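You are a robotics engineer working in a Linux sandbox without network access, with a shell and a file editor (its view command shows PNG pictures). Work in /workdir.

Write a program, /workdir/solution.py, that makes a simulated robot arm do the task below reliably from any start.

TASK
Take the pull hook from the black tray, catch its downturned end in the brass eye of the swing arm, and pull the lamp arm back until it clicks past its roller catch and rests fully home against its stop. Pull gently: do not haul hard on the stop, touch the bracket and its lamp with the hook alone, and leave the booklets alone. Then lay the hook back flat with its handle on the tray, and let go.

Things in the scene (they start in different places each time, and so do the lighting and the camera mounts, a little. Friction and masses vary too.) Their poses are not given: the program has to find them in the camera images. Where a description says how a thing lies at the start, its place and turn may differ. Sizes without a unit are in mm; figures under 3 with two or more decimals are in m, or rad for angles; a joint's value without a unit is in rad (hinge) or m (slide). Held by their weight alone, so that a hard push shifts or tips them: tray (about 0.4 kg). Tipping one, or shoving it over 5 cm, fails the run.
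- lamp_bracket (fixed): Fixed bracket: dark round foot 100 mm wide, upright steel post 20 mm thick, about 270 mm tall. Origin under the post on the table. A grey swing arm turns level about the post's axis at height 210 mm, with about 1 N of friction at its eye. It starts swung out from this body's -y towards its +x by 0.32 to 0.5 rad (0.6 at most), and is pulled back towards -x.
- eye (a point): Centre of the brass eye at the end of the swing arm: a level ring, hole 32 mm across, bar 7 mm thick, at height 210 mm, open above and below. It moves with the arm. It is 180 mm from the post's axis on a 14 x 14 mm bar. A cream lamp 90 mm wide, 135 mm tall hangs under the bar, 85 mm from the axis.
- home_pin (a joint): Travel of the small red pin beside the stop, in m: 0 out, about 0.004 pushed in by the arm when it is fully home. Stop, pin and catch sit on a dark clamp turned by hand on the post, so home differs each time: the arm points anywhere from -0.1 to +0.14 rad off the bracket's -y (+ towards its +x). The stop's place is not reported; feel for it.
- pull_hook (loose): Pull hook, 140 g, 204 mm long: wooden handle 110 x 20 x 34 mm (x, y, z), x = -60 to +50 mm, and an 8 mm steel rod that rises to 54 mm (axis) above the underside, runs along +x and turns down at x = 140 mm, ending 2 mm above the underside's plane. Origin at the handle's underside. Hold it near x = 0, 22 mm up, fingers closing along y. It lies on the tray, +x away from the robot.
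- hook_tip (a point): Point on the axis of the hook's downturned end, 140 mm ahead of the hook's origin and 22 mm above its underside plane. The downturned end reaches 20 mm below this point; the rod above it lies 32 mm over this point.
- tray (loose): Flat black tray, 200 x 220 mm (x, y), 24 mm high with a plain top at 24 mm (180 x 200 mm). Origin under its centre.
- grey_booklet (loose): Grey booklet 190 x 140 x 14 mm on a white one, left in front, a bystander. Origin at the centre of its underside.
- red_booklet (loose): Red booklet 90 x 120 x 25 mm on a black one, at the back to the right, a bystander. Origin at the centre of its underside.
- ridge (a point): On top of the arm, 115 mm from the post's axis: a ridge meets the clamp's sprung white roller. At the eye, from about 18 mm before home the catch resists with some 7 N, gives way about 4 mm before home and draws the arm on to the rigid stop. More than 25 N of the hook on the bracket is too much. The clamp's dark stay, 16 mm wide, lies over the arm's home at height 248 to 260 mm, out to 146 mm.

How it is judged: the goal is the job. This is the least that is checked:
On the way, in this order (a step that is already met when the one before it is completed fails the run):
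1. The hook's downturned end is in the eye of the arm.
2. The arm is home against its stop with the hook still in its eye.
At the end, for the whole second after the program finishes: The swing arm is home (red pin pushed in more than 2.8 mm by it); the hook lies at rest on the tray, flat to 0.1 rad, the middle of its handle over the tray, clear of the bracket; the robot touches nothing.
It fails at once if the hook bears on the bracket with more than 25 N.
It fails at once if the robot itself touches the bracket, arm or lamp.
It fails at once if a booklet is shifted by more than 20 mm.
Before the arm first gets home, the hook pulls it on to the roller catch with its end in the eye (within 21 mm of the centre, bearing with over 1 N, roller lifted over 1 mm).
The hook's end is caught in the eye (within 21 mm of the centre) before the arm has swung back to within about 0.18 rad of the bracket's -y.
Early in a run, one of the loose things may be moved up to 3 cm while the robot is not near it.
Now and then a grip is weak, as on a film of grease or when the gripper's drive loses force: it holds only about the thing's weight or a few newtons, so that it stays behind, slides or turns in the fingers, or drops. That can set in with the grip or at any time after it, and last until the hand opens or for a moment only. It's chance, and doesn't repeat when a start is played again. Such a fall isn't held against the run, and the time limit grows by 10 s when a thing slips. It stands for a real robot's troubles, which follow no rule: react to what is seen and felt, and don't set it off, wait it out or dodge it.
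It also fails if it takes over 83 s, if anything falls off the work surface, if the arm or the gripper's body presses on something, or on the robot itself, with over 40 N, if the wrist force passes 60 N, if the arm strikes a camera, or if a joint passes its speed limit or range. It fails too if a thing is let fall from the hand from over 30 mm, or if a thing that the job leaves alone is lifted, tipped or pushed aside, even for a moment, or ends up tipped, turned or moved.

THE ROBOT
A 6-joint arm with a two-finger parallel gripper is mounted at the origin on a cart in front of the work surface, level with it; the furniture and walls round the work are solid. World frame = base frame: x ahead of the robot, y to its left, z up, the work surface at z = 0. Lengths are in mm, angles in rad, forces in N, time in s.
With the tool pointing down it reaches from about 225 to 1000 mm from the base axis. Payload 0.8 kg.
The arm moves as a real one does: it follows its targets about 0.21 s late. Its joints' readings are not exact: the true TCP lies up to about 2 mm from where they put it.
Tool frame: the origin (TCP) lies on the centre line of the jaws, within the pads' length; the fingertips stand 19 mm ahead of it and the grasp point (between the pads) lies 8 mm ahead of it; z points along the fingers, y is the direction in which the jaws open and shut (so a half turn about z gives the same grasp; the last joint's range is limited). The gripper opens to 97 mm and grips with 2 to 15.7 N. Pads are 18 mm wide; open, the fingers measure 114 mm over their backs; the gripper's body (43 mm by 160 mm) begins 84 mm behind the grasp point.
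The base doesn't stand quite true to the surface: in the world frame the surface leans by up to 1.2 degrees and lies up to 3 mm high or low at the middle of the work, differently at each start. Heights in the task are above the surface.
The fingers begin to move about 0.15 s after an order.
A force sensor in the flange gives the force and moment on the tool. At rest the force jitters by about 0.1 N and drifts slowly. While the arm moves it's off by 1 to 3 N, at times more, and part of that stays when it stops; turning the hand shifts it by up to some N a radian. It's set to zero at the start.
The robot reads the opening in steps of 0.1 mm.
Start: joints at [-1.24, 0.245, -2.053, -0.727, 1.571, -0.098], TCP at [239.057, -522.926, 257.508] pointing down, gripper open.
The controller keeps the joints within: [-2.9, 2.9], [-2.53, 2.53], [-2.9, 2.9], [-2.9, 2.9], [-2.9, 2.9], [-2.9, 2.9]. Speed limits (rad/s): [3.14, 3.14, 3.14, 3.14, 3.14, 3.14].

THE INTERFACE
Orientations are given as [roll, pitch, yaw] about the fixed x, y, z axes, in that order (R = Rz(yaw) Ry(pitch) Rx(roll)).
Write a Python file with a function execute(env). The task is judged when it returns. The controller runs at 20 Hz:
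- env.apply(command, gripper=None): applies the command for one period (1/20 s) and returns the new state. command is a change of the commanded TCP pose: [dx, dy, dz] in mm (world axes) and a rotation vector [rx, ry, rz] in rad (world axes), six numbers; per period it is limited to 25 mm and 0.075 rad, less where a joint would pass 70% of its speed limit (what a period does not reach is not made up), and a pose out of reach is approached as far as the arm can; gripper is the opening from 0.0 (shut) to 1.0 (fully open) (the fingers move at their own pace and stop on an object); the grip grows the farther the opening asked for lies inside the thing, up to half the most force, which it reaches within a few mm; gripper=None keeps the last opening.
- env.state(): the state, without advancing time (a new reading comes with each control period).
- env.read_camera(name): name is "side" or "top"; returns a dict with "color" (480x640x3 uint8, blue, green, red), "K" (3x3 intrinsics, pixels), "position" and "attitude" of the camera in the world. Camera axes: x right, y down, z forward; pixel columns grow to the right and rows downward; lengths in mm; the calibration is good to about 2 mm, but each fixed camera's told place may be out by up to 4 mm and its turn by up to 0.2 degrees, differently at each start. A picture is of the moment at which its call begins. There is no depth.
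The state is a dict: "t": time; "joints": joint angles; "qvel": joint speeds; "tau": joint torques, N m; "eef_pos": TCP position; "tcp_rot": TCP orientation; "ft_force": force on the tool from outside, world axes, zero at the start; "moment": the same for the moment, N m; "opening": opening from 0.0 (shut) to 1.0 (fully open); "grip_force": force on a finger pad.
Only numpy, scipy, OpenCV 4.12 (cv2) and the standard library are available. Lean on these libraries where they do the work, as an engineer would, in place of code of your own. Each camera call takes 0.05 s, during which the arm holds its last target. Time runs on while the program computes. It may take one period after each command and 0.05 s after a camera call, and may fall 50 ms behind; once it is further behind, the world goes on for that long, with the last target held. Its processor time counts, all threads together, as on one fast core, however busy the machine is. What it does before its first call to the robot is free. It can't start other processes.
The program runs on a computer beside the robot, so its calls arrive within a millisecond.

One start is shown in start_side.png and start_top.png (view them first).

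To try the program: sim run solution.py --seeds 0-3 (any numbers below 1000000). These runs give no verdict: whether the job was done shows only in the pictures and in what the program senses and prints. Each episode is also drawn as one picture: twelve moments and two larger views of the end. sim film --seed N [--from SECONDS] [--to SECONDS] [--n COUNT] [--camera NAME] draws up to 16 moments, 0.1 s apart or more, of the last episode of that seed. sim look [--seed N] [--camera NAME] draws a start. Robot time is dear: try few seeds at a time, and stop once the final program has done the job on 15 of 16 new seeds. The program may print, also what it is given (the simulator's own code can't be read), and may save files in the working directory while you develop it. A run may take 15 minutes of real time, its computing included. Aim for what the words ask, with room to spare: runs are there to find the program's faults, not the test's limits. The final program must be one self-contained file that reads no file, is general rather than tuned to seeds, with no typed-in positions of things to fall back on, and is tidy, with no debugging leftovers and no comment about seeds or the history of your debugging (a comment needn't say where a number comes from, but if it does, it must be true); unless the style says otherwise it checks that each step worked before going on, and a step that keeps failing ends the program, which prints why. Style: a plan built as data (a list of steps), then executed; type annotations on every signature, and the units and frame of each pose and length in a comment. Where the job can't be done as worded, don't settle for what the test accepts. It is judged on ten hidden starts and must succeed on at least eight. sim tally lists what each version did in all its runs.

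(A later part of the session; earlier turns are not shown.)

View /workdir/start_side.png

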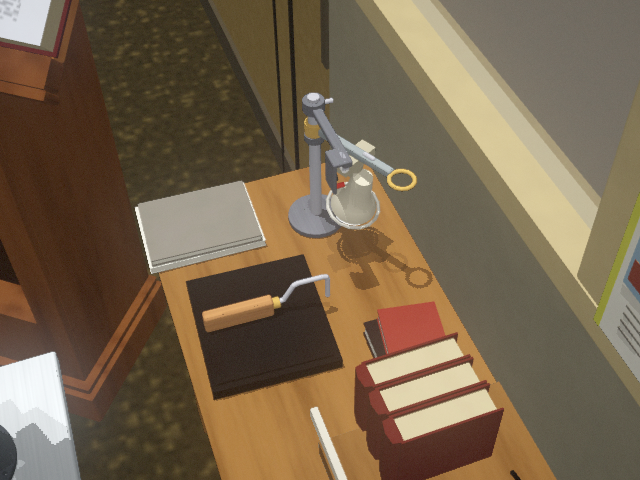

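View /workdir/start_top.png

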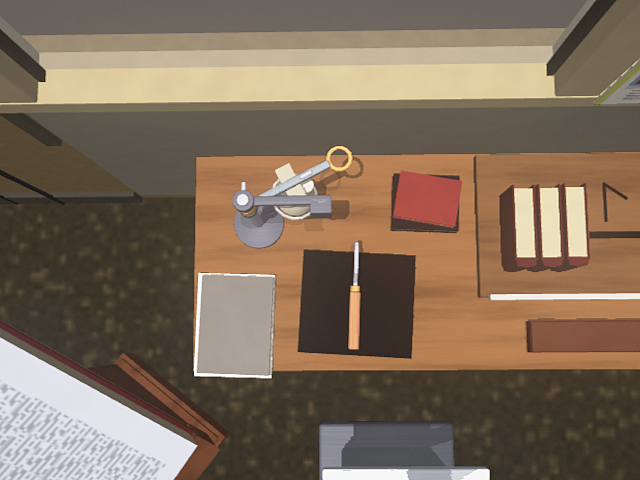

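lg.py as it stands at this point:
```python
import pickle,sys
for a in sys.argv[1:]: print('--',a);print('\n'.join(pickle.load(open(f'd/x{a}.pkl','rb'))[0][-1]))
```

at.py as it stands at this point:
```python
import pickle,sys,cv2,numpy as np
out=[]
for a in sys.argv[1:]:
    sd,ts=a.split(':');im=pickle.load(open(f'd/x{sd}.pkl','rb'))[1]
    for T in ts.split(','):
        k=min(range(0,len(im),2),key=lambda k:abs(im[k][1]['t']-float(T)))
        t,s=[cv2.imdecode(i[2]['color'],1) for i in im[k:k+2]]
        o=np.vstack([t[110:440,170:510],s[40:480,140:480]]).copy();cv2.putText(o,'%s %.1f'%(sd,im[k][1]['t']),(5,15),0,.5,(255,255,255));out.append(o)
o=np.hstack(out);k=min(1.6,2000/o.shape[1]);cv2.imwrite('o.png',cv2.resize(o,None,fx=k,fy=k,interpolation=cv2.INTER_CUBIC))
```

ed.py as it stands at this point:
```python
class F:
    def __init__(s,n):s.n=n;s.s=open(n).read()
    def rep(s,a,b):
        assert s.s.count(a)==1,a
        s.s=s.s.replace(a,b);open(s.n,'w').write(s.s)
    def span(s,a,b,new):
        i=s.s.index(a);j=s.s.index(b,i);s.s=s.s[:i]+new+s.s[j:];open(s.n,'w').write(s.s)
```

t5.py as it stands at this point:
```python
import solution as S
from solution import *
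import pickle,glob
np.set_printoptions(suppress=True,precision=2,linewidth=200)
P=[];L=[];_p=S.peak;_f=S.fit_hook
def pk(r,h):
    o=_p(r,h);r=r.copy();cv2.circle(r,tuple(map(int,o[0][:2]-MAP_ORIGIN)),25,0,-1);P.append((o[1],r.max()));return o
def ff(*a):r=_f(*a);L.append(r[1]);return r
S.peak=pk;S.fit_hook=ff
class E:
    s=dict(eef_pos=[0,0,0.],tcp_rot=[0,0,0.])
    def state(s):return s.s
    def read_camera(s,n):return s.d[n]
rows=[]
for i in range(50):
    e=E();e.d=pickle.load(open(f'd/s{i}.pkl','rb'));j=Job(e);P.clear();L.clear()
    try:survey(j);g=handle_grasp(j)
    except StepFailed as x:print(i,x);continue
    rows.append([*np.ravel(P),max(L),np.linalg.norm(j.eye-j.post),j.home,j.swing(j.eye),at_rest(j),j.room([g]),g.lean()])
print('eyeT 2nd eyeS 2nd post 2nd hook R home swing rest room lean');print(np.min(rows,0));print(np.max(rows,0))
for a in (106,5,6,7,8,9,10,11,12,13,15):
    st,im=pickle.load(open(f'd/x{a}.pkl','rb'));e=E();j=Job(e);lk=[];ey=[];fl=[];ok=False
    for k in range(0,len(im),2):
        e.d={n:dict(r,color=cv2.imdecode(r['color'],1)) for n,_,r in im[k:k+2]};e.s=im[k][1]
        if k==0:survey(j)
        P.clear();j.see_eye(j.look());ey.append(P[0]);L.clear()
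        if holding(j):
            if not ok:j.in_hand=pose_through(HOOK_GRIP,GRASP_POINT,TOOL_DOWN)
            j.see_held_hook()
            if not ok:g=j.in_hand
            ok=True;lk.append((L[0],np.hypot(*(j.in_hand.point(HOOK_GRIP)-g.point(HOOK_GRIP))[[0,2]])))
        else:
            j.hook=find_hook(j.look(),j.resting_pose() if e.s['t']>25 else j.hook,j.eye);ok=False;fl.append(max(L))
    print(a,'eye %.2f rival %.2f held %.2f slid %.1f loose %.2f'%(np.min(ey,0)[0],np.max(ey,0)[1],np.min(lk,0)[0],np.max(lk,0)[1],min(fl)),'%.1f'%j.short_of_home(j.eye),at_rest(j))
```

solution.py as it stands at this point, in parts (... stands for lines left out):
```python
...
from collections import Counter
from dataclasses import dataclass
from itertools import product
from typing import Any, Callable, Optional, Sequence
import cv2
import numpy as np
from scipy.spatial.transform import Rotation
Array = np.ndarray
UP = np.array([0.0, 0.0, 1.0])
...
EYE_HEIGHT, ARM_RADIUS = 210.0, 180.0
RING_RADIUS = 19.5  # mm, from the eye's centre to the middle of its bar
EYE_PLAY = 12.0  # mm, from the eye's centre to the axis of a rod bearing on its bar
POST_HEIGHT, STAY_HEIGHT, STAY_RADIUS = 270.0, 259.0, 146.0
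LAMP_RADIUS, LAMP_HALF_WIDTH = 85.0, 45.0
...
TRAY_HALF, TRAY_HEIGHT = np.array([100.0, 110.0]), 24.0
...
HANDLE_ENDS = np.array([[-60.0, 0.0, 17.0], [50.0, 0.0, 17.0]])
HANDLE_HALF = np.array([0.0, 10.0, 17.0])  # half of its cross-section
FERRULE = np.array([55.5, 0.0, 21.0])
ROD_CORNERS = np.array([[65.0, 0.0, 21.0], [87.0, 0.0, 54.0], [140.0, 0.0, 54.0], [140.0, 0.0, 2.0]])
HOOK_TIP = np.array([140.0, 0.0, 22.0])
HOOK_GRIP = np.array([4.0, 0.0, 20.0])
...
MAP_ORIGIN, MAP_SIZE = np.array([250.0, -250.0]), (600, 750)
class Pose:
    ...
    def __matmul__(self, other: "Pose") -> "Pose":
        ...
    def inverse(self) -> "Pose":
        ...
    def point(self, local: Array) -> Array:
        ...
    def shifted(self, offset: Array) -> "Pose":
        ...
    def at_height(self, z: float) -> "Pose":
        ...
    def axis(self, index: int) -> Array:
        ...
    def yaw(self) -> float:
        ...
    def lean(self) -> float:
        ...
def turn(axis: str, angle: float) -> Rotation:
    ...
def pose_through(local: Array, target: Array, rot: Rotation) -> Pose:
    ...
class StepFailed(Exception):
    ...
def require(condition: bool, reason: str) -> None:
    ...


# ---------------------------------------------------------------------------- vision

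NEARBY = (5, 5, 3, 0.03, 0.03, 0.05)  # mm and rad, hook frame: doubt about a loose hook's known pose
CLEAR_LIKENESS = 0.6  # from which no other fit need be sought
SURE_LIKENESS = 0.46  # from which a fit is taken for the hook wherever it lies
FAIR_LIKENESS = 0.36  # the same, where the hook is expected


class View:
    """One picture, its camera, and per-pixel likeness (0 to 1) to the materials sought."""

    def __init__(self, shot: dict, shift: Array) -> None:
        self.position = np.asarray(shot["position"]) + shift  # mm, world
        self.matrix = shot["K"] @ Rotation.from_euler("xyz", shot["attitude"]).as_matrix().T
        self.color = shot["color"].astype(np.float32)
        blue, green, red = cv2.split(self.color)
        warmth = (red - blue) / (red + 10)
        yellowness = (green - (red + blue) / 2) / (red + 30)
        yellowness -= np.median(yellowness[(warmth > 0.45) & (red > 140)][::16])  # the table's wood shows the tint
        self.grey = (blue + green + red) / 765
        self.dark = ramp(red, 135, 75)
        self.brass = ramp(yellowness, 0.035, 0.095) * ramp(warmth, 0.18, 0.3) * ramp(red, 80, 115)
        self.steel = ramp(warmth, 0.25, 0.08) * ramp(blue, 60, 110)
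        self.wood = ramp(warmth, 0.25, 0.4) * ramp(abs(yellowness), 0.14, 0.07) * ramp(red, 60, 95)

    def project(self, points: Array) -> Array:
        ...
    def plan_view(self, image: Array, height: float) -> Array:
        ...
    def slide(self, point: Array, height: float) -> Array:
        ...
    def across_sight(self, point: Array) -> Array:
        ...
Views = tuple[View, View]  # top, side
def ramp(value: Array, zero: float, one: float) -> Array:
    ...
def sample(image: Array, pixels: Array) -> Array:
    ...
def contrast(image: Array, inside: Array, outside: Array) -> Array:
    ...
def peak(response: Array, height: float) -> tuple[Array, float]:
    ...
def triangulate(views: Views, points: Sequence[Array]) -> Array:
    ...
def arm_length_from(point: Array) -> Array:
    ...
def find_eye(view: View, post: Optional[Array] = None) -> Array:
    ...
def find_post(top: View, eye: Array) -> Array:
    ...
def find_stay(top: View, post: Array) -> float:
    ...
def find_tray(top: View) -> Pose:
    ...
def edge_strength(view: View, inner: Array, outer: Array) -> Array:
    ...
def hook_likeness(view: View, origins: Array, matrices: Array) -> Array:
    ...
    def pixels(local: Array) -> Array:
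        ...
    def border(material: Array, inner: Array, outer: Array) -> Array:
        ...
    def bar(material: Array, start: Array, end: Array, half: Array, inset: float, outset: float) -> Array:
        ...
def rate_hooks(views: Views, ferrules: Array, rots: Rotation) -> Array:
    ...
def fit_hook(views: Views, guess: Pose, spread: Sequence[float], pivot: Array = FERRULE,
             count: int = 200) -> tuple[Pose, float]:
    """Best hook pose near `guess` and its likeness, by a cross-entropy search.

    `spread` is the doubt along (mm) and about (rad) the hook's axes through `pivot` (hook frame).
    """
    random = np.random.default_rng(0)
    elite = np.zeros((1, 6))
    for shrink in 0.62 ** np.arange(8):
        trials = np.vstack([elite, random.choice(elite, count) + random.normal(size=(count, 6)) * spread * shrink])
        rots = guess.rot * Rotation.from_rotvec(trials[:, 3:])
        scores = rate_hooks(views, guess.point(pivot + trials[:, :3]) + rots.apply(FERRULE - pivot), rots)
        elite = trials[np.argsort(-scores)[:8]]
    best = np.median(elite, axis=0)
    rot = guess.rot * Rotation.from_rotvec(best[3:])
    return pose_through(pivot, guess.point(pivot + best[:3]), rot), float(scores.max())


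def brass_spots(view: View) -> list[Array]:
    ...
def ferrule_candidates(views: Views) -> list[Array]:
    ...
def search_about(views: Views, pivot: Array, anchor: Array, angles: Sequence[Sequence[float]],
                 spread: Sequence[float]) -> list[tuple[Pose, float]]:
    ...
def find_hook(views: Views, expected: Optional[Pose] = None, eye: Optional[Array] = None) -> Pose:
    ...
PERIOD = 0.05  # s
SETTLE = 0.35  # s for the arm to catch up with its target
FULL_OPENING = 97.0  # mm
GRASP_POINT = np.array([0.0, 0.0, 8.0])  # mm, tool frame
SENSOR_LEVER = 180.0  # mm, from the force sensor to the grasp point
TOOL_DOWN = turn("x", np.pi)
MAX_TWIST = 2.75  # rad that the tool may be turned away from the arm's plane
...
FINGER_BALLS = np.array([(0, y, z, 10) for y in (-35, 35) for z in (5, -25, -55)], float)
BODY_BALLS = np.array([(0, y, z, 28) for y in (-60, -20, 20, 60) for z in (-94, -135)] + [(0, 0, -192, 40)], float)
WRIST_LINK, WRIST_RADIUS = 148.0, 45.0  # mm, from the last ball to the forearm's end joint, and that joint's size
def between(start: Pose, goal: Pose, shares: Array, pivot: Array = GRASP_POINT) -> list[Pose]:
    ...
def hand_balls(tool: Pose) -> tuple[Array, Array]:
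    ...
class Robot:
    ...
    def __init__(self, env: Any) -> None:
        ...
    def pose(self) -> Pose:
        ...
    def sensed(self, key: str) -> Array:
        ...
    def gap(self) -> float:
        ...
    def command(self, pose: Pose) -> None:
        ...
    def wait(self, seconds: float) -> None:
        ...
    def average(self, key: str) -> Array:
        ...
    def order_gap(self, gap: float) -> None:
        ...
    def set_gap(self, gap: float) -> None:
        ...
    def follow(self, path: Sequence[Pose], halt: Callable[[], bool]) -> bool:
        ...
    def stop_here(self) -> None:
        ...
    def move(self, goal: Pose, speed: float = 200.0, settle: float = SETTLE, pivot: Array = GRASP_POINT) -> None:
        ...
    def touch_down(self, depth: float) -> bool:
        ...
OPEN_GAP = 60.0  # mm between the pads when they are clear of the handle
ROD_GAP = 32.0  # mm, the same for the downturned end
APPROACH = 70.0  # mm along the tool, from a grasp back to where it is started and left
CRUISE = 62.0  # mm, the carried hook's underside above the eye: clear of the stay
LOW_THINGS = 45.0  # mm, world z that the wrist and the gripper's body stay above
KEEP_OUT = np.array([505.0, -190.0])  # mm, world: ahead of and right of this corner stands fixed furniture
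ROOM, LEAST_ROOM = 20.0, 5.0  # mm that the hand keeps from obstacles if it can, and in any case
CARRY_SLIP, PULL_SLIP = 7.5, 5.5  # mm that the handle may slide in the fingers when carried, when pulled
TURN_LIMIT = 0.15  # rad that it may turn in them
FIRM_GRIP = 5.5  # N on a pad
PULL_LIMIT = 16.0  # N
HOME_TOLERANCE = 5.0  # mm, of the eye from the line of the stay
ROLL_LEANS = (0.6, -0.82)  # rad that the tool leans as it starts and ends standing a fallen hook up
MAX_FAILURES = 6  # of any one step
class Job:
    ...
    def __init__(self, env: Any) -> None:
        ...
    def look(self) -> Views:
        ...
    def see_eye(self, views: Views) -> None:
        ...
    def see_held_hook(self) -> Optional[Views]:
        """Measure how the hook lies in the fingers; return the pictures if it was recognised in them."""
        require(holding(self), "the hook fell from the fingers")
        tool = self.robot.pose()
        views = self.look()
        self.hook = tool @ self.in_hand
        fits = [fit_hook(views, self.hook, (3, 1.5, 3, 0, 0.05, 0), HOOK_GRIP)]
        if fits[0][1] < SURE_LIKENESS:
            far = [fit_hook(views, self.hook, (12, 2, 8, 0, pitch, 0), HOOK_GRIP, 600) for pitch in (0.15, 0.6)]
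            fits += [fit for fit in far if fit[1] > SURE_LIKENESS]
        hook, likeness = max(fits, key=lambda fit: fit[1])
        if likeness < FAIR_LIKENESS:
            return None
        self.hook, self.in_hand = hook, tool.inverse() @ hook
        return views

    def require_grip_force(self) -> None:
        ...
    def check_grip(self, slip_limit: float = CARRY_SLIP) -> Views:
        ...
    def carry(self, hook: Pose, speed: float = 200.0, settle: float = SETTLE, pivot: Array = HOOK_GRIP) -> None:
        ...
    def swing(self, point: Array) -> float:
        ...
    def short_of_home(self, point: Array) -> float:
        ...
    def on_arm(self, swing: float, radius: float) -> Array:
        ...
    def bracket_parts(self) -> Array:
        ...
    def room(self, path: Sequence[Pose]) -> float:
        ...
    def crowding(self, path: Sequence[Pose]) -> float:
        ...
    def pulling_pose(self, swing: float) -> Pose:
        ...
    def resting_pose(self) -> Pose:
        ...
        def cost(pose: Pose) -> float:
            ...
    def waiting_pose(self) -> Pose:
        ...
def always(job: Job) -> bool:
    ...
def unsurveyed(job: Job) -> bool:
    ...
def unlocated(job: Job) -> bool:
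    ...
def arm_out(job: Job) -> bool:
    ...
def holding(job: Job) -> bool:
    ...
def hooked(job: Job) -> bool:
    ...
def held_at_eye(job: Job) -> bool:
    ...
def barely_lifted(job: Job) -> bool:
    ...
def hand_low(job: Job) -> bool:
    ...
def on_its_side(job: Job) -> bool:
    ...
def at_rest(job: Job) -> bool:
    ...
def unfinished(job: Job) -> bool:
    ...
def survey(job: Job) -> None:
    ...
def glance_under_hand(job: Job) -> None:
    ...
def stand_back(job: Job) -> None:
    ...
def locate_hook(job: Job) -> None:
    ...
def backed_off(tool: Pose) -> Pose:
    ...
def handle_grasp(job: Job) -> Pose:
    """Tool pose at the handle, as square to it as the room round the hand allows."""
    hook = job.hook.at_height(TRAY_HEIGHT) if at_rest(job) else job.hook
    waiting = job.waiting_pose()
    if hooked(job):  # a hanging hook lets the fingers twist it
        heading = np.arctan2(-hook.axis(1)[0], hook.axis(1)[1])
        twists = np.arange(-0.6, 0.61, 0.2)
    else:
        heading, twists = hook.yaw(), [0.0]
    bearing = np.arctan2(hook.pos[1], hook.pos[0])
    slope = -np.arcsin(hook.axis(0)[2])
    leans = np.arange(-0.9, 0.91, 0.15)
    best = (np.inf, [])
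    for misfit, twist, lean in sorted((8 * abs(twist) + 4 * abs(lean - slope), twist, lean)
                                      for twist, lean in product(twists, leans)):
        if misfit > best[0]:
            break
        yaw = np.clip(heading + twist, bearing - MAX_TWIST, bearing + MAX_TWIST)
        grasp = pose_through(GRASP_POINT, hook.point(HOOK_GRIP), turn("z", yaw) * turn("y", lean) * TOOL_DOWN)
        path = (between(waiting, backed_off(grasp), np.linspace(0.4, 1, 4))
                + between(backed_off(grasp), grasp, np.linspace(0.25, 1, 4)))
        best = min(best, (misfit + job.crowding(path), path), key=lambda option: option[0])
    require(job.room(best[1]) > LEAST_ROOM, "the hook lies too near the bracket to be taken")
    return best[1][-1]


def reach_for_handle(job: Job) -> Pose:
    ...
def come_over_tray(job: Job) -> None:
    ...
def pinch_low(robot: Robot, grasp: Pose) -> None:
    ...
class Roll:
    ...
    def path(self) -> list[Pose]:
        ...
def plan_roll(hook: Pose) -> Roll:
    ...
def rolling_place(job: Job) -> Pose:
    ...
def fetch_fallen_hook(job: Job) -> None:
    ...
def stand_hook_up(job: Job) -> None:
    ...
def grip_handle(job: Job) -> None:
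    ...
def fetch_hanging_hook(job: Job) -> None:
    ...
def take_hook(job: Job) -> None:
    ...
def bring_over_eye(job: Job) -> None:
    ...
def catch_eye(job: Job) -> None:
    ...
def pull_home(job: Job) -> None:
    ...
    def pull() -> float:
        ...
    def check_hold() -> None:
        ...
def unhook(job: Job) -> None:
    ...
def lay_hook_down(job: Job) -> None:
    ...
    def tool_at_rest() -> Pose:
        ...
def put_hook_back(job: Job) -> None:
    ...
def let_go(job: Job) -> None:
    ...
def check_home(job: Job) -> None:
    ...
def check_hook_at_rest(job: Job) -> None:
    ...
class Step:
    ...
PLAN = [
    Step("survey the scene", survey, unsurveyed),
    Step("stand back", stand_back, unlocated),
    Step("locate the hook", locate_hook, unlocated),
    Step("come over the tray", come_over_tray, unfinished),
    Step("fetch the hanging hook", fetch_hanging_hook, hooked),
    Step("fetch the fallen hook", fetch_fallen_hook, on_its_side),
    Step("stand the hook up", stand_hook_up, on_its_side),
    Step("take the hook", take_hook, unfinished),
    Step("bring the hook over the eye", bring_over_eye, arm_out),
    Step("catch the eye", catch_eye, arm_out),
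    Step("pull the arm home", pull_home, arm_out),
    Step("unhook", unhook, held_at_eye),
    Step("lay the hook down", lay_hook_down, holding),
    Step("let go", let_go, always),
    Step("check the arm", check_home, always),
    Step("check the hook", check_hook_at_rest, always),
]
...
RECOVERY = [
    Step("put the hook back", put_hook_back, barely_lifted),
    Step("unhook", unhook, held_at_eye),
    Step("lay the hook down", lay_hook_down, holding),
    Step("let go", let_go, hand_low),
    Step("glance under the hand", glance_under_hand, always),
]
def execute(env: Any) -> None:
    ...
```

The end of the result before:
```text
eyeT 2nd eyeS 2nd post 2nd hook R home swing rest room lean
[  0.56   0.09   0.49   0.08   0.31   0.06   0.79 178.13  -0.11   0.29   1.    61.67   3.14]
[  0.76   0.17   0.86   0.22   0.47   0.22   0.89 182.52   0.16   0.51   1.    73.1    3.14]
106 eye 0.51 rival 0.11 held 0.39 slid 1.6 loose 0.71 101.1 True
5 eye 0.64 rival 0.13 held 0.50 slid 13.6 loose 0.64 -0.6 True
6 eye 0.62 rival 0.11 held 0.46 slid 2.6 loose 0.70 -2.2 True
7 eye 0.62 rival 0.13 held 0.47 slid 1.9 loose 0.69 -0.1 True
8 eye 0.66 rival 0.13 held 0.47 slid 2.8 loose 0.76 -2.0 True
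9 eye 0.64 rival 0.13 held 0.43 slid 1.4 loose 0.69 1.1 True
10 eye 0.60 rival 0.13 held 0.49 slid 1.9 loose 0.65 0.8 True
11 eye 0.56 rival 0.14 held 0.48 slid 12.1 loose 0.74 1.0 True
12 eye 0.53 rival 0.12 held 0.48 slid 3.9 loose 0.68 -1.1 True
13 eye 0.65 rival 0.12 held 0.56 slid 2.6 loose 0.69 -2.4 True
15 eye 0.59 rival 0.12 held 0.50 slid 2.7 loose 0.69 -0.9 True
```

```bash
cd /workdir; sed -e 's/range(50)/range(1)/; s/for a in (106.*/for a in (11,):/; s/            ok=True;lk/            print(e.s["t"],np.array(L),j.in_hand.point(HOOK_GRIP),j.hook.rot.as_euler("xyz"));ok=True;lk/' t5.py > t6.py; python3 t6.py; python3 lg.py 11 | grep lik | cut -c1-90; python3 at.py 11:7.2,8.2,10.8,12.8,14.2
```

View /workdir/o.png

```text
eyeT 2nd eyeS 2nd post 2nd hook R home swing rest room lean
[  0.74   0.12   0.81   0.17   0.36   0.09   0.87 181.64   0.07   0.42   1.    73.02   3.14]
[  0.74   0.12   0.81   0.17   0.36   0.09   0.87 181.64   0.07   0.42   1.    73.02   3.14]
7.3 [0.72] [-0.36 -0.12  9.72] [-0.   -0.03 -0.12]
8.3 [0.71] [-0.83  0.03  9.7 ] [-0.   -0.01 -0.12]
10.7 [0.68] [ 0.21 -1.19 11.24] [-0.    0.    0.04]
12.75 [0.52] [-0.34 -2.24 10.7 ] [-0.   -0.01  0.19]
14.1 [0.51] [-0.65 -1.83  9.87] [-0.   -0.02  0.19]
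14.6 [0.49] [ 1.1  -1.49 21.13] [ 0.   -0.09  0.18]
14.95 [0.48] [ 2.29 -1.8  21.54] [ 0.   -0.11  0.16]
15.25 [0.48] [ 0.06 -1.91 14.66] [-0.   -0.04  0.15]
15.55 [0.51] [-0.38 -1.93 10.63] [-0.    0.01  0.14]
15.85 [0.52] [-0.47 -1.89  9.91] [-0.    0.01  0.12]
16.2 [0.53] [-0.72 -2.    9.97] [-0.    0.01  0.11]
16.6 [0.55] [-0.95 -1.63  9.89] [-0.    0.01  0.09]
17.05 [0.56] [-0.01 -1.62  9.58] [-0.    0.01  0.07]
17.55 [0.56] [ 0.14 -1.44  9.5 ] [-0.    0.01  0.06]
18.5 [0.56] [ 1.04 -0.88  9.01] [-0.    0.02  0.04]
20.5 [0.62] [ 0.79 -0.49 10.01] [-0.    0.04  0.04]
21.9 [0.7] [ 0.82 -0.9  10.86] [0.   0.02 0.04]
11 eye 0.56 rival 0.14 held 0.48 slid 12.1 loose 0.74 1.0 True
7.40 lik [0.69] slid [0. 0. 0.] turn [0. 0. 0.] gf 7.8 tip-eye [-136.47   31.29 -164.05] s
8.40 lik [0.69] slid [-0.29 -0.32  0.54] turn [-0.   -0.01 -0.  ] gf 7.8 tip-eye [-137.3  
10.80 lik [0.66] slid [ 0.21 -0.96  1.51] turn [-0.   -0.02 -0.  ] gf 7.8 tip-eye [-138.29
12.85 lik [0.51] slid [ 0.08 -1.95  0.96] turn [-0.   -0.01 -0.  ] gf 7.8 tip-eye [ 0.35  
14.20 lik [0.5] slid [-0.05 -1.59  0.07] turn [-0.    0.01 -0.  ] gf 7.8 tip-eye [ 0.29 -0
14.70 lik [0.48] slid [ 0.43 -0.2   0.43] turn [-0.   -0.01 -0.  ] gf 7.8 tip-eye [-3.06 -
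15.05 lik [0.48] slid [ 0.17 -0.18  0.62] turn [-0.   -0.01 -0.  ] gf 7.8 tip-eye [-5.22 -
15.35 lik [0.49] slid [0.02 0.05 0.11] turn [-0.   -0.01 -0.  ] gf 7.8 tip-eye [-10.02  -4
15.65 lik [0.52] slid [-0.26 -0.13  0.53] turn [-0.   -0.01 -0.  ] gf 7.8 tip-eye [-10.53 
15.95 lik [0.53] slid [-0.25 -0.21  0.09] turn [-0.   -0.01 -0.  ] gf 7.8 tip-eye [-11.47 
16.30 lik [0.53] slid [ 0.16 -0.08 -0.38] turn [-0. -0. -0.] gf 7.8 tip-eye [-10.85  -2.44
16.70 lik [0.55] slid [-0.58  0.12  0.24] turn [-0.   -0.01 -0.  ] gf 7.8 tip-eye [-11.8  
17.15 lik [0.55] slid [ 0.55 -0.15 -0.4 ] turn [-0.   -0.03 -0.  ] gf 7.8 tip-eye [-11.55 
17.65 lik [0.56] slid [ 0.74  0.28 -0.29] turn [-0.   -0.02 -0.  ] gf 7.9 tip-eye [-11.08 
18.60 lik [0.55] slid [1.2  0.77 0.8 ] turn [-0.   -0.06 -0.  ] gf 7.8 tip-eye [-10.61  -2
20.60 lik [0.6] slid [1.07 1.08 0.78] turn [-0.   -0.03 -0.  ] gf 7.8 tip-eye [-4.35 -0.56
22.00 lik [0.68] slid [1.43 0.73 1.13] turn [-0.   -0.05 -0.  ] gf 7.8 tip-eye [-100.92
```

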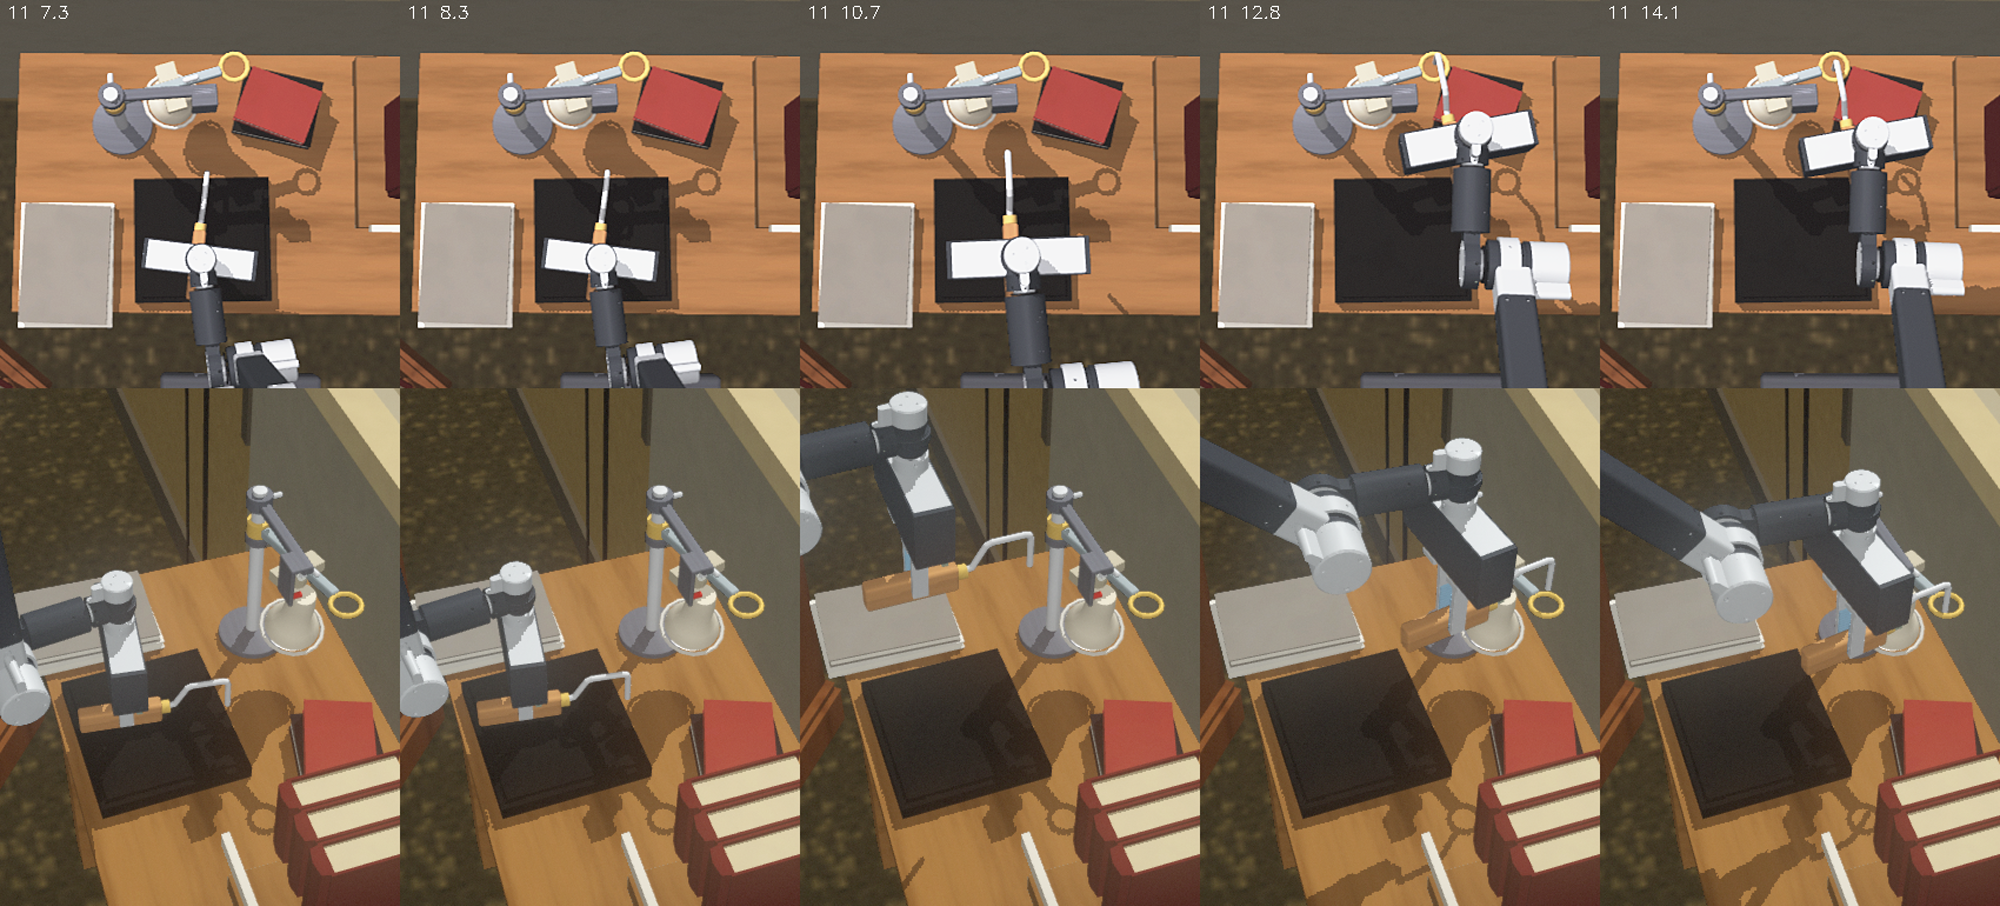

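```bash
cd /workdir; python3 - <<'E'
from ed import F
f=F('a_vision.py')
f.rep("ramp(warmth, 0.18, 0.3)","ramp(warmth, 0.27, 0.37)")
f.rep('''        elite = trials[np.argsort(-scores)[:8]]
''','''        stray = ((trials / np.maximum(spread, 1e-6)) ** 2).sum(axis=1)  # near-ties go to the pose nearer the guess
        elite = trials[np.argsort(0.025 * stray / (stray + 8) - scores)[:8]]
''')
f.rep("FAIR_LIKENESS = 0.36","FAIR_LIKENESS = 0.32")
f=F('c_job.py')
f.rep("if fit[1] > SURE_LIKENESS]","if fit[1] > max(SURE_LIKENESS, fits[0][1] + 0.04)]")
f=F('t5.py')
f.rep("            ok=True;lk","""            keep=j.in_hand;l0=L[0];j.in_hand=keep.shifted(-np.array([(7.,0,0),(0,0,7.),(5.,0,5)][k//2%3]));j.see_held_hook();er.append(np.linalg.norm(j.in_hand.point(HOOK_GRIP)-keep.point(HOOK_GRIP)));j.in_hand=keep
            ok=True;lk""")
f.rep("fl=[];","fl=[];er=[];");f.rep("at_rest(j))\n","at_rest(j),'7mm shift err med %.1f max %.1f'%(np.median(er),max(er)))\n")
E
cat a_vision.py b_robot.py c_job.py > solution.py; OMP_NUM_THREADS=1 python3 t5.py; awk 'length>120' solution.py
python3 - <<'E'
from solution import *
import pickle
class E:
    def state(s):return dict(eef_pos=[0,0,0.],tcp_rot=[0,0,0.])
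    def read_camera(s,n):return s.d[n]
for i in range(5):
    im=pickle.load(open(f'keep/drop{i}.pkl','rb'))[1];e=E();D=lambda a:{n:dict(r,color=cv2.imdecode(r['color'],1)) for n,_,r in a}
    e.d=D(im[:2]);j=Job(e);survey(j);e.d=D(im[-2:]);locate_hook(j)
    try:r=j.room([handle_grasp(j)])
    except StepFailed as x:r=x
    print(j.hook.pos.round(),j.hook.rot.as_euler('xyz').round(2),hooked(j),on_its_side(j),r)
E
```

```text
eyeT 2nd eyeS 2nd post 2nd hook R home swing rest room lean
[  0.41   0.08   0.49   0.08   0.31   0.06   0.78 178.13  -0.11   0.28   1.    61.24   3.14]
[  0.73   0.17   0.86   0.22   0.47   0.22   0.88 182.54   0.16   0.51   1.    73.1    3.14]
106 eye 0.49 rival 0.11 held 0.39 slid 1.7 loose 0.71 101.1 True 7mm shift err med 0.3 max 0.5
5 eye 0.53 rival 0.12 held 0.49 slid 14.2 loose 0.64 -0.6 True 7mm shift err med 0.2 max 1.0
6 eye 0.57 rival 0.11 held 0.45 slid 2.8 loose 0.69 -2.2 True 7mm shift err med 0.3 max 2.4
7 eye 0.47 rival 0.10 held 0.44 slid 2.0 loose 0.67 -0.1 True 7mm shift err med 0.2 max 1.5
8 eye 0.64 rival 0.13 held 0.47 slid 2.7 loose 0.75 -2.0 True 7mm shift err med 0.2 max 1.2
9 eye 0.53 rival 0.11 held 0.42 slid 2.5 loose 0.67 0.1 True 7mm shift err med 0.2 max 1.3
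10 eye 0.55 rival 0.12 held 0.48 slid 1.7 loose 0.64 0.8 True 7mm shift err med 0.2 max 4.9
11 eye 0.54 rival 0.13 held 0.47 slid 1.9 loose 0.74 0.5 True 7mm shift err med 0.2 max 1.0
12 eye 0.36 rival 0.09 held 0.48 slid 3.2 loose 0.67 -1.1 True 7mm shift err med 0.3 max 2.3
13 eye 0.55 rival 0.09 held 0.54 slid 3.1 loose 0.67 -2.4 True 7mm shift err med 0.2 max 0.9
15 eye 0.50 rival 0.10 held 0.50 slid 3.4 loose 0.66 -0.9 True 7mm shift err med 0.4 max 1.6
[ 418. -147.    9.] [-1.75 -0.06  0.2 ] False True 34.837017486322566
[672. 150.  69.] [ 0.01 -1.05  0.8 ] True False 31.872630665362088
[668. 167.  74.] [ 0.19 -1.12  0.3 ] True False 22.92625773582762
[689.  90.  17.] [ 1.5  -0.06 -2.63] False True 5.207039432149145
[652. 173.  66.] [ 0.18 -1.25 -0.33] True False the hook lies too near the bracket to be taken
```

```bash
cd /workdir; sed -i 's/np.arange(-0.6, 0.61, 0.2)/np.arange(-0.6, 0.81, 0.2)/' c_job.py; cat a_vision.py b_robot.py c_job.py > solution.py; md5sum solution.py; sim run solution.py --seeds 106; sim run solution.py --seeds 200-207
```

```text
c2f05a3ccd1105ecb3522eccc4136b90  solution.py
seed 106: ran (34.98 s, 2.42 s of it while the program computed)
  peaks (forces smoothed over 0.04 s; joint_speed as a share of its limit): {'wrist_N': 12.69, 'joint_speed': 0.28}
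  printed:
    Stop felt with 8.8 N, the eye -0.2 mm from the stay's line.
    Done: the arm is home and the hook lies on the tray.
seed 106 drawn, picture: /workdir/pics/film_100_106.png
1 run
seed 200: ran (30.93 s, 0.63 s of it while the program computed)
  peaks (forces smoothed over 0.04 s; joint_speed as a share of its limit): {'wrist_N': 12.34, 'joint_speed': 0.31}
  printed:
    Stop felt with 8.3 N, the eye -0.1 mm from the stay's line.
    Done: the arm is home and the hook lies on the tray.
seed 201: ran (31.44 s, 0.54 s of it while the program computed)
  peaks (forces smoothed over 0.04 s; joint_speed as a share of its limit): {'wrist_N': 10.72, 'joint_speed': 0.3}
  printed:
    Stop felt with 9.1 N, the eye -1.5 mm from the stay's line.
    Done: the arm is home and the hook lies on the tray.
seed 202: ran (31.07 s, 0.57 s of it while the program computed)
  peaks (forces smoothed over 0.04 s; joint_speed as a share of its limit): {'wrist_N': 10.7, 'joint_speed': 0.31}
  printed:
    Stop felt with 8.4 N, the eye +0.2 mm from the stay's line.
    Done: the arm is home and the hook lies on the tray.
seed 203: ran (37.07 s, 1.92 s of it while the program computed)
  peaks (forces smoothed over 0.04 s; joint_speed as a share of its limit): {'wrist_N': 11.51, 'joint_speed': 0.29}
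  printed:
    8.0 s: could not take the hook: the hook slid 13 mm and turned 0.02 rad in the fingers
    Stop felt with 7.9 N, the eye +1.8 mm from the stay's line.
    Done: the arm is home and the hook lies on the tray.
seed 204: ran (43.58 s, 0.72 s of it while the program computed)
  peaks (forces smoothed over 0.04 s; joint_speed as a share of its limit): {'wrist_N': 10.97, 'joint_speed': 0.29}
  printed:
    8.2 s: could not take the hook: the hook slid 14 mm and turned 0.01 rad in the fingers
    13.9 s: could not take the hook: the gripper has lost force
    Stop felt with 10.1 N, the eye -1.1 mm from the stay's line.
    Done: the arm is home and the hook lies on the tray.
seed 205: ran (32.02 s, 0.68 s of it while the program computed)
  peaks (forces smoothed over 0.04 s; joint_speed as a share of its limit): {'wrist_N': 10.67, 'joint_speed': 0.33}
  printed:
    Stop felt with 8.8 N, the eye +0.3 mm from the stay's line.
    Done: the arm is home and the hook lies on the tray.
seed 206: ran (33.27 s, 0.78 s of it while the program computed)
  peaks (forces smoothed over 0.04 s; joint_speed as a share of its limit): {'wrist_N': 10.46, 'joint_speed': 0.29}
  printed:
    Stop felt with 8.2 N, the eye +0.2 mm from the stay's line.
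    Done: the arm is home and the hook lies on the tray.
seed 207: ran (32.68 s, 0.83 s of it while the program computed)
  peaks (forces smoothed over 0.04 s; joint_speed as a share of its limit): {'wrist_N': 10.67, 'joint_speed': 0.32}
  printed:
    Stop felt with 7.9 N, the eye -1.9 mm from the stay's line.
    Done: the arm is home and the hook lies on the tray.
seed 200 drawn, picture: /workdir/pics/film_108_200.png
seed 201 drawn, picture: /workdir/pics/film_108_201.png
seed 202 drawn, picture: /workdir/pics/film_108_202.png
seed 203 drawn, picture: /workdir/pics/film_108_203.png
seed 204 drawn, picture: /workdir/pics/film_108_204.png
seed 205 drawn, picture: /workdir/pics/film_108_205.png
seed 206 drawn, picture: /workdir/pics/film_108_206.png
seed 207 drawn, picture: /workdir/pics/film_108_207.png
8 run
```

```bash
cd /workdir; sim run solution.py --seeds 208-215 | grep -v drawn; python3 - <<'E'
import cv2,glob,numpy as np
o=[]
for s in range(200,216):
    im=cv2.imread(glob.glob(f'pics/film_*_{s}.png')[0])[775:1060,160:460].copy();im=cv2.convertScaleAbs(cv2.resize(im,None,fx=1.4,fy=1.4),alpha=1.7);cv2.putText(im,str(s),(5,20),0,.6,(255,255,255));o.append(im)
cv2.imwrite('o.png',np.vstack([np.hstack(o[i:i+4]) for i in range(0,16,4)]))
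E
sim tally | tail -22
```

View /workdir/o.png

```text
seed 208: ran (33.31 s, 2.16 s of it while the program computed)
  peaks (forces smoothed over 0.04 s; joint_speed as a share of its limit): {'wrist_N': 10.98, 'joint_speed': 0.3}
  printed:
    Stop felt with 9.3 N, the eye -1.2 mm from the stay's line.
    Done: the arm is home and the hook lies on the tray.
seed 209: ran (30.03 s, 0.63 s of it while the program computed)
  peaks (forces smoothed over 0.04 s; joint_speed as a share of its limit): {'wrist_N': 10.42, 'joint_speed': 0.31}
  printed:
    Stop felt with 8.5 N, the eye +0.7 mm from the stay's line.
    Done: the arm is home and the hook lies on the tray.
seed 210: ran (30.78 s, 0.63 s of it while the program computed)
  peaks (forces smoothed over 0.04 s; joint_speed as a share of its limit): {'wrist_N': 10.85, 'joint_speed': 0.31}
  printed:
    Stop felt with 8.3 N, the eye -2.2 mm from the stay's line.
    Done: the arm is home and the hook lies on the tray.
seed 211: ran (47.56 s, 0.71 s of it while the program computed)
  peaks (forces smoothed over 0.04 s; joint_speed as a share of its limit): {'wrist_N': 10.77, 'joint_speed': 0.31}
  printed:
    14.6 s: could not pull the arm home: the hook slid 8 mm and turned 0.06 rad in the fingers
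    Stop felt with 8.5 N, the eye +0.8 mm from the stay's line.
    Done: the arm is home and the hook lies on the tray.
seed 212: ran (32.98 s, 1.33 s of it while the program computed)
  peaks (forces smoothed over 0.04 s; joint_speed as a share of its limit): {'wrist_N': 10.83, 'joint_speed': 0.31}
  printed:
    Stop felt with 9.6 N, the eye -0.5 mm from the stay's line.
    Done: the arm is home and the hook lies on the tray.
seed 213: ran (30.33 s, 0.83 s of it while the program computed)
  peaks (forces smoothed over 0.04 s; joint_speed as a share of its limit): {'wrist_N': 11.67, 'joint_speed': 0.31}
  printed:
    Stop felt with 8.1 N, the eye -0.9 mm from the stay's line.
    Done: the arm is home and the hook lies on the tray.
seed 214: ran (32.5 s, 0.75 s of it while the program computed)
  peaks (forces smoothed over 0.04 s; joint_speed as a share of its limit): {'wrist_N': 11.23, 'joint_speed': 0.31}
  printed:
    Stop felt with 7.8 N, the eye +0.4 mm from the stay's line.
    Done: the arm is home and the hook lies on the tray.
seed 215: ran (32.48 s, 0.93 s of it while the program computed)
  peaks (forces smoothed over 0.04 s; joint_speed as a share of its limit): {'wrist_N': 10.28, 'joint_speed': 0.29}
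  printed:
    Stop felt with 8.4 N, the eye +1.8 mm from the stay's line.
    Done: the arm is home and the hook lies on the tray.
8 run
versions 1-7: 69 runs
version 8, dev.py: 1 runs, on seeds 4; peak wrist force 12 N, highest fall 41 mm, largest shift of a thing to be left alone 0 mm
version 9, dev.py: 2 runs, on seeds 0,3; peak wrist force 22 N, highest fall 3 mm, largest shift of a thing to be left alone 0 mm
version 10, dev.py: 2 runs, on seeds 0,3; peak wrist force 45 N, highest fall 0 mm, largest shift of a thing to be left alone 0 mm
version 11, dev.py: 2 runs, on seeds 0,14; peak wrist force 12 N, highest fall 0 mm, largest shift of a thing to be left alone 0 mm
version 12, dev.py: 1 runs, on seeds 8; peak wrist force 13 N, highest fall 0 mm, largest shift of a thing to be left alone 0 mm
version 13, dev.py: 8 runs, on seeds 5-12; peak wrist force 11 N, highest fall 0 mm, largest shift of a thing to be left alone 0 mm
version 14, dev.py: 2 runs, on seeds 13,15; peak wrist force 11 N, highest fall 0 mm, largest shift of a thing to be left alone 0 mm
version 15, dev.py: 2 runs, on seeds 16-17; peak wrist force 11 N, highest fall 0 mm, largest shift of a thing to be left alone 0 mm
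version 16, dev.py: 1 runs, on seeds 17; peak wrist force 12 N, highest fall 0 mm, largest shift of a thing to be left alone 0 mm
version 17, solution.py: 8 runs, on seeds 100-107; peak wrist force 12 N, highest fall 0 mm, largest shift of a thing to be left alone 0 mm
version 18, dev.py: 1 runs, on seeds 106; peak wrist force 3 N, highest fall 0 mm, largest shift of a thing to be left alone 0 mm
version 19, solution.py as it stands: 17 runs, on seeds 106,200-215; peak wrist force 13 N, highest fall 0 mm, largest shift of a thing to be left alone 0 mm
```

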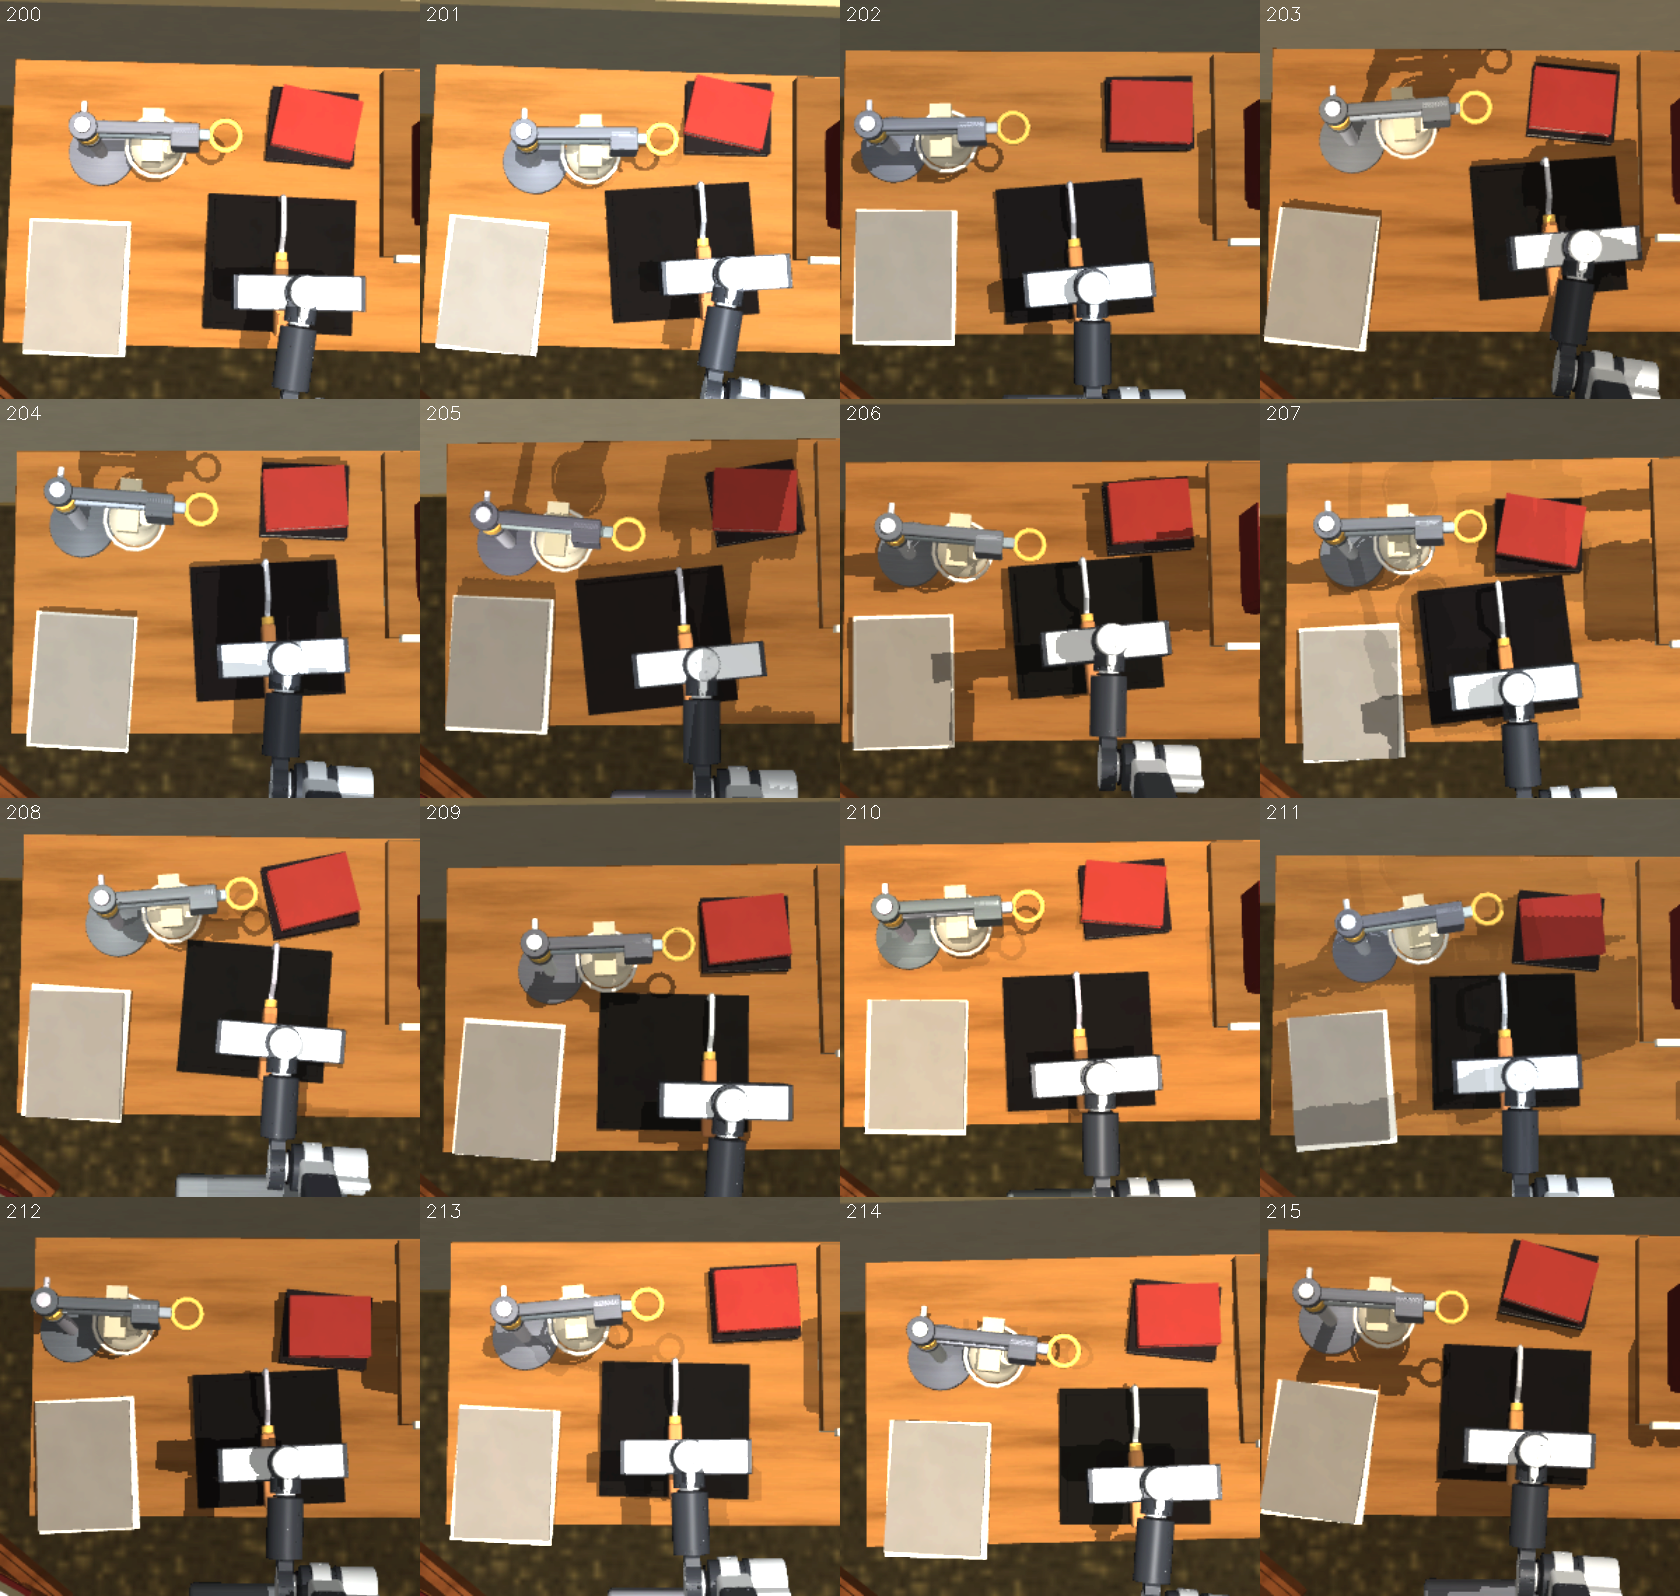

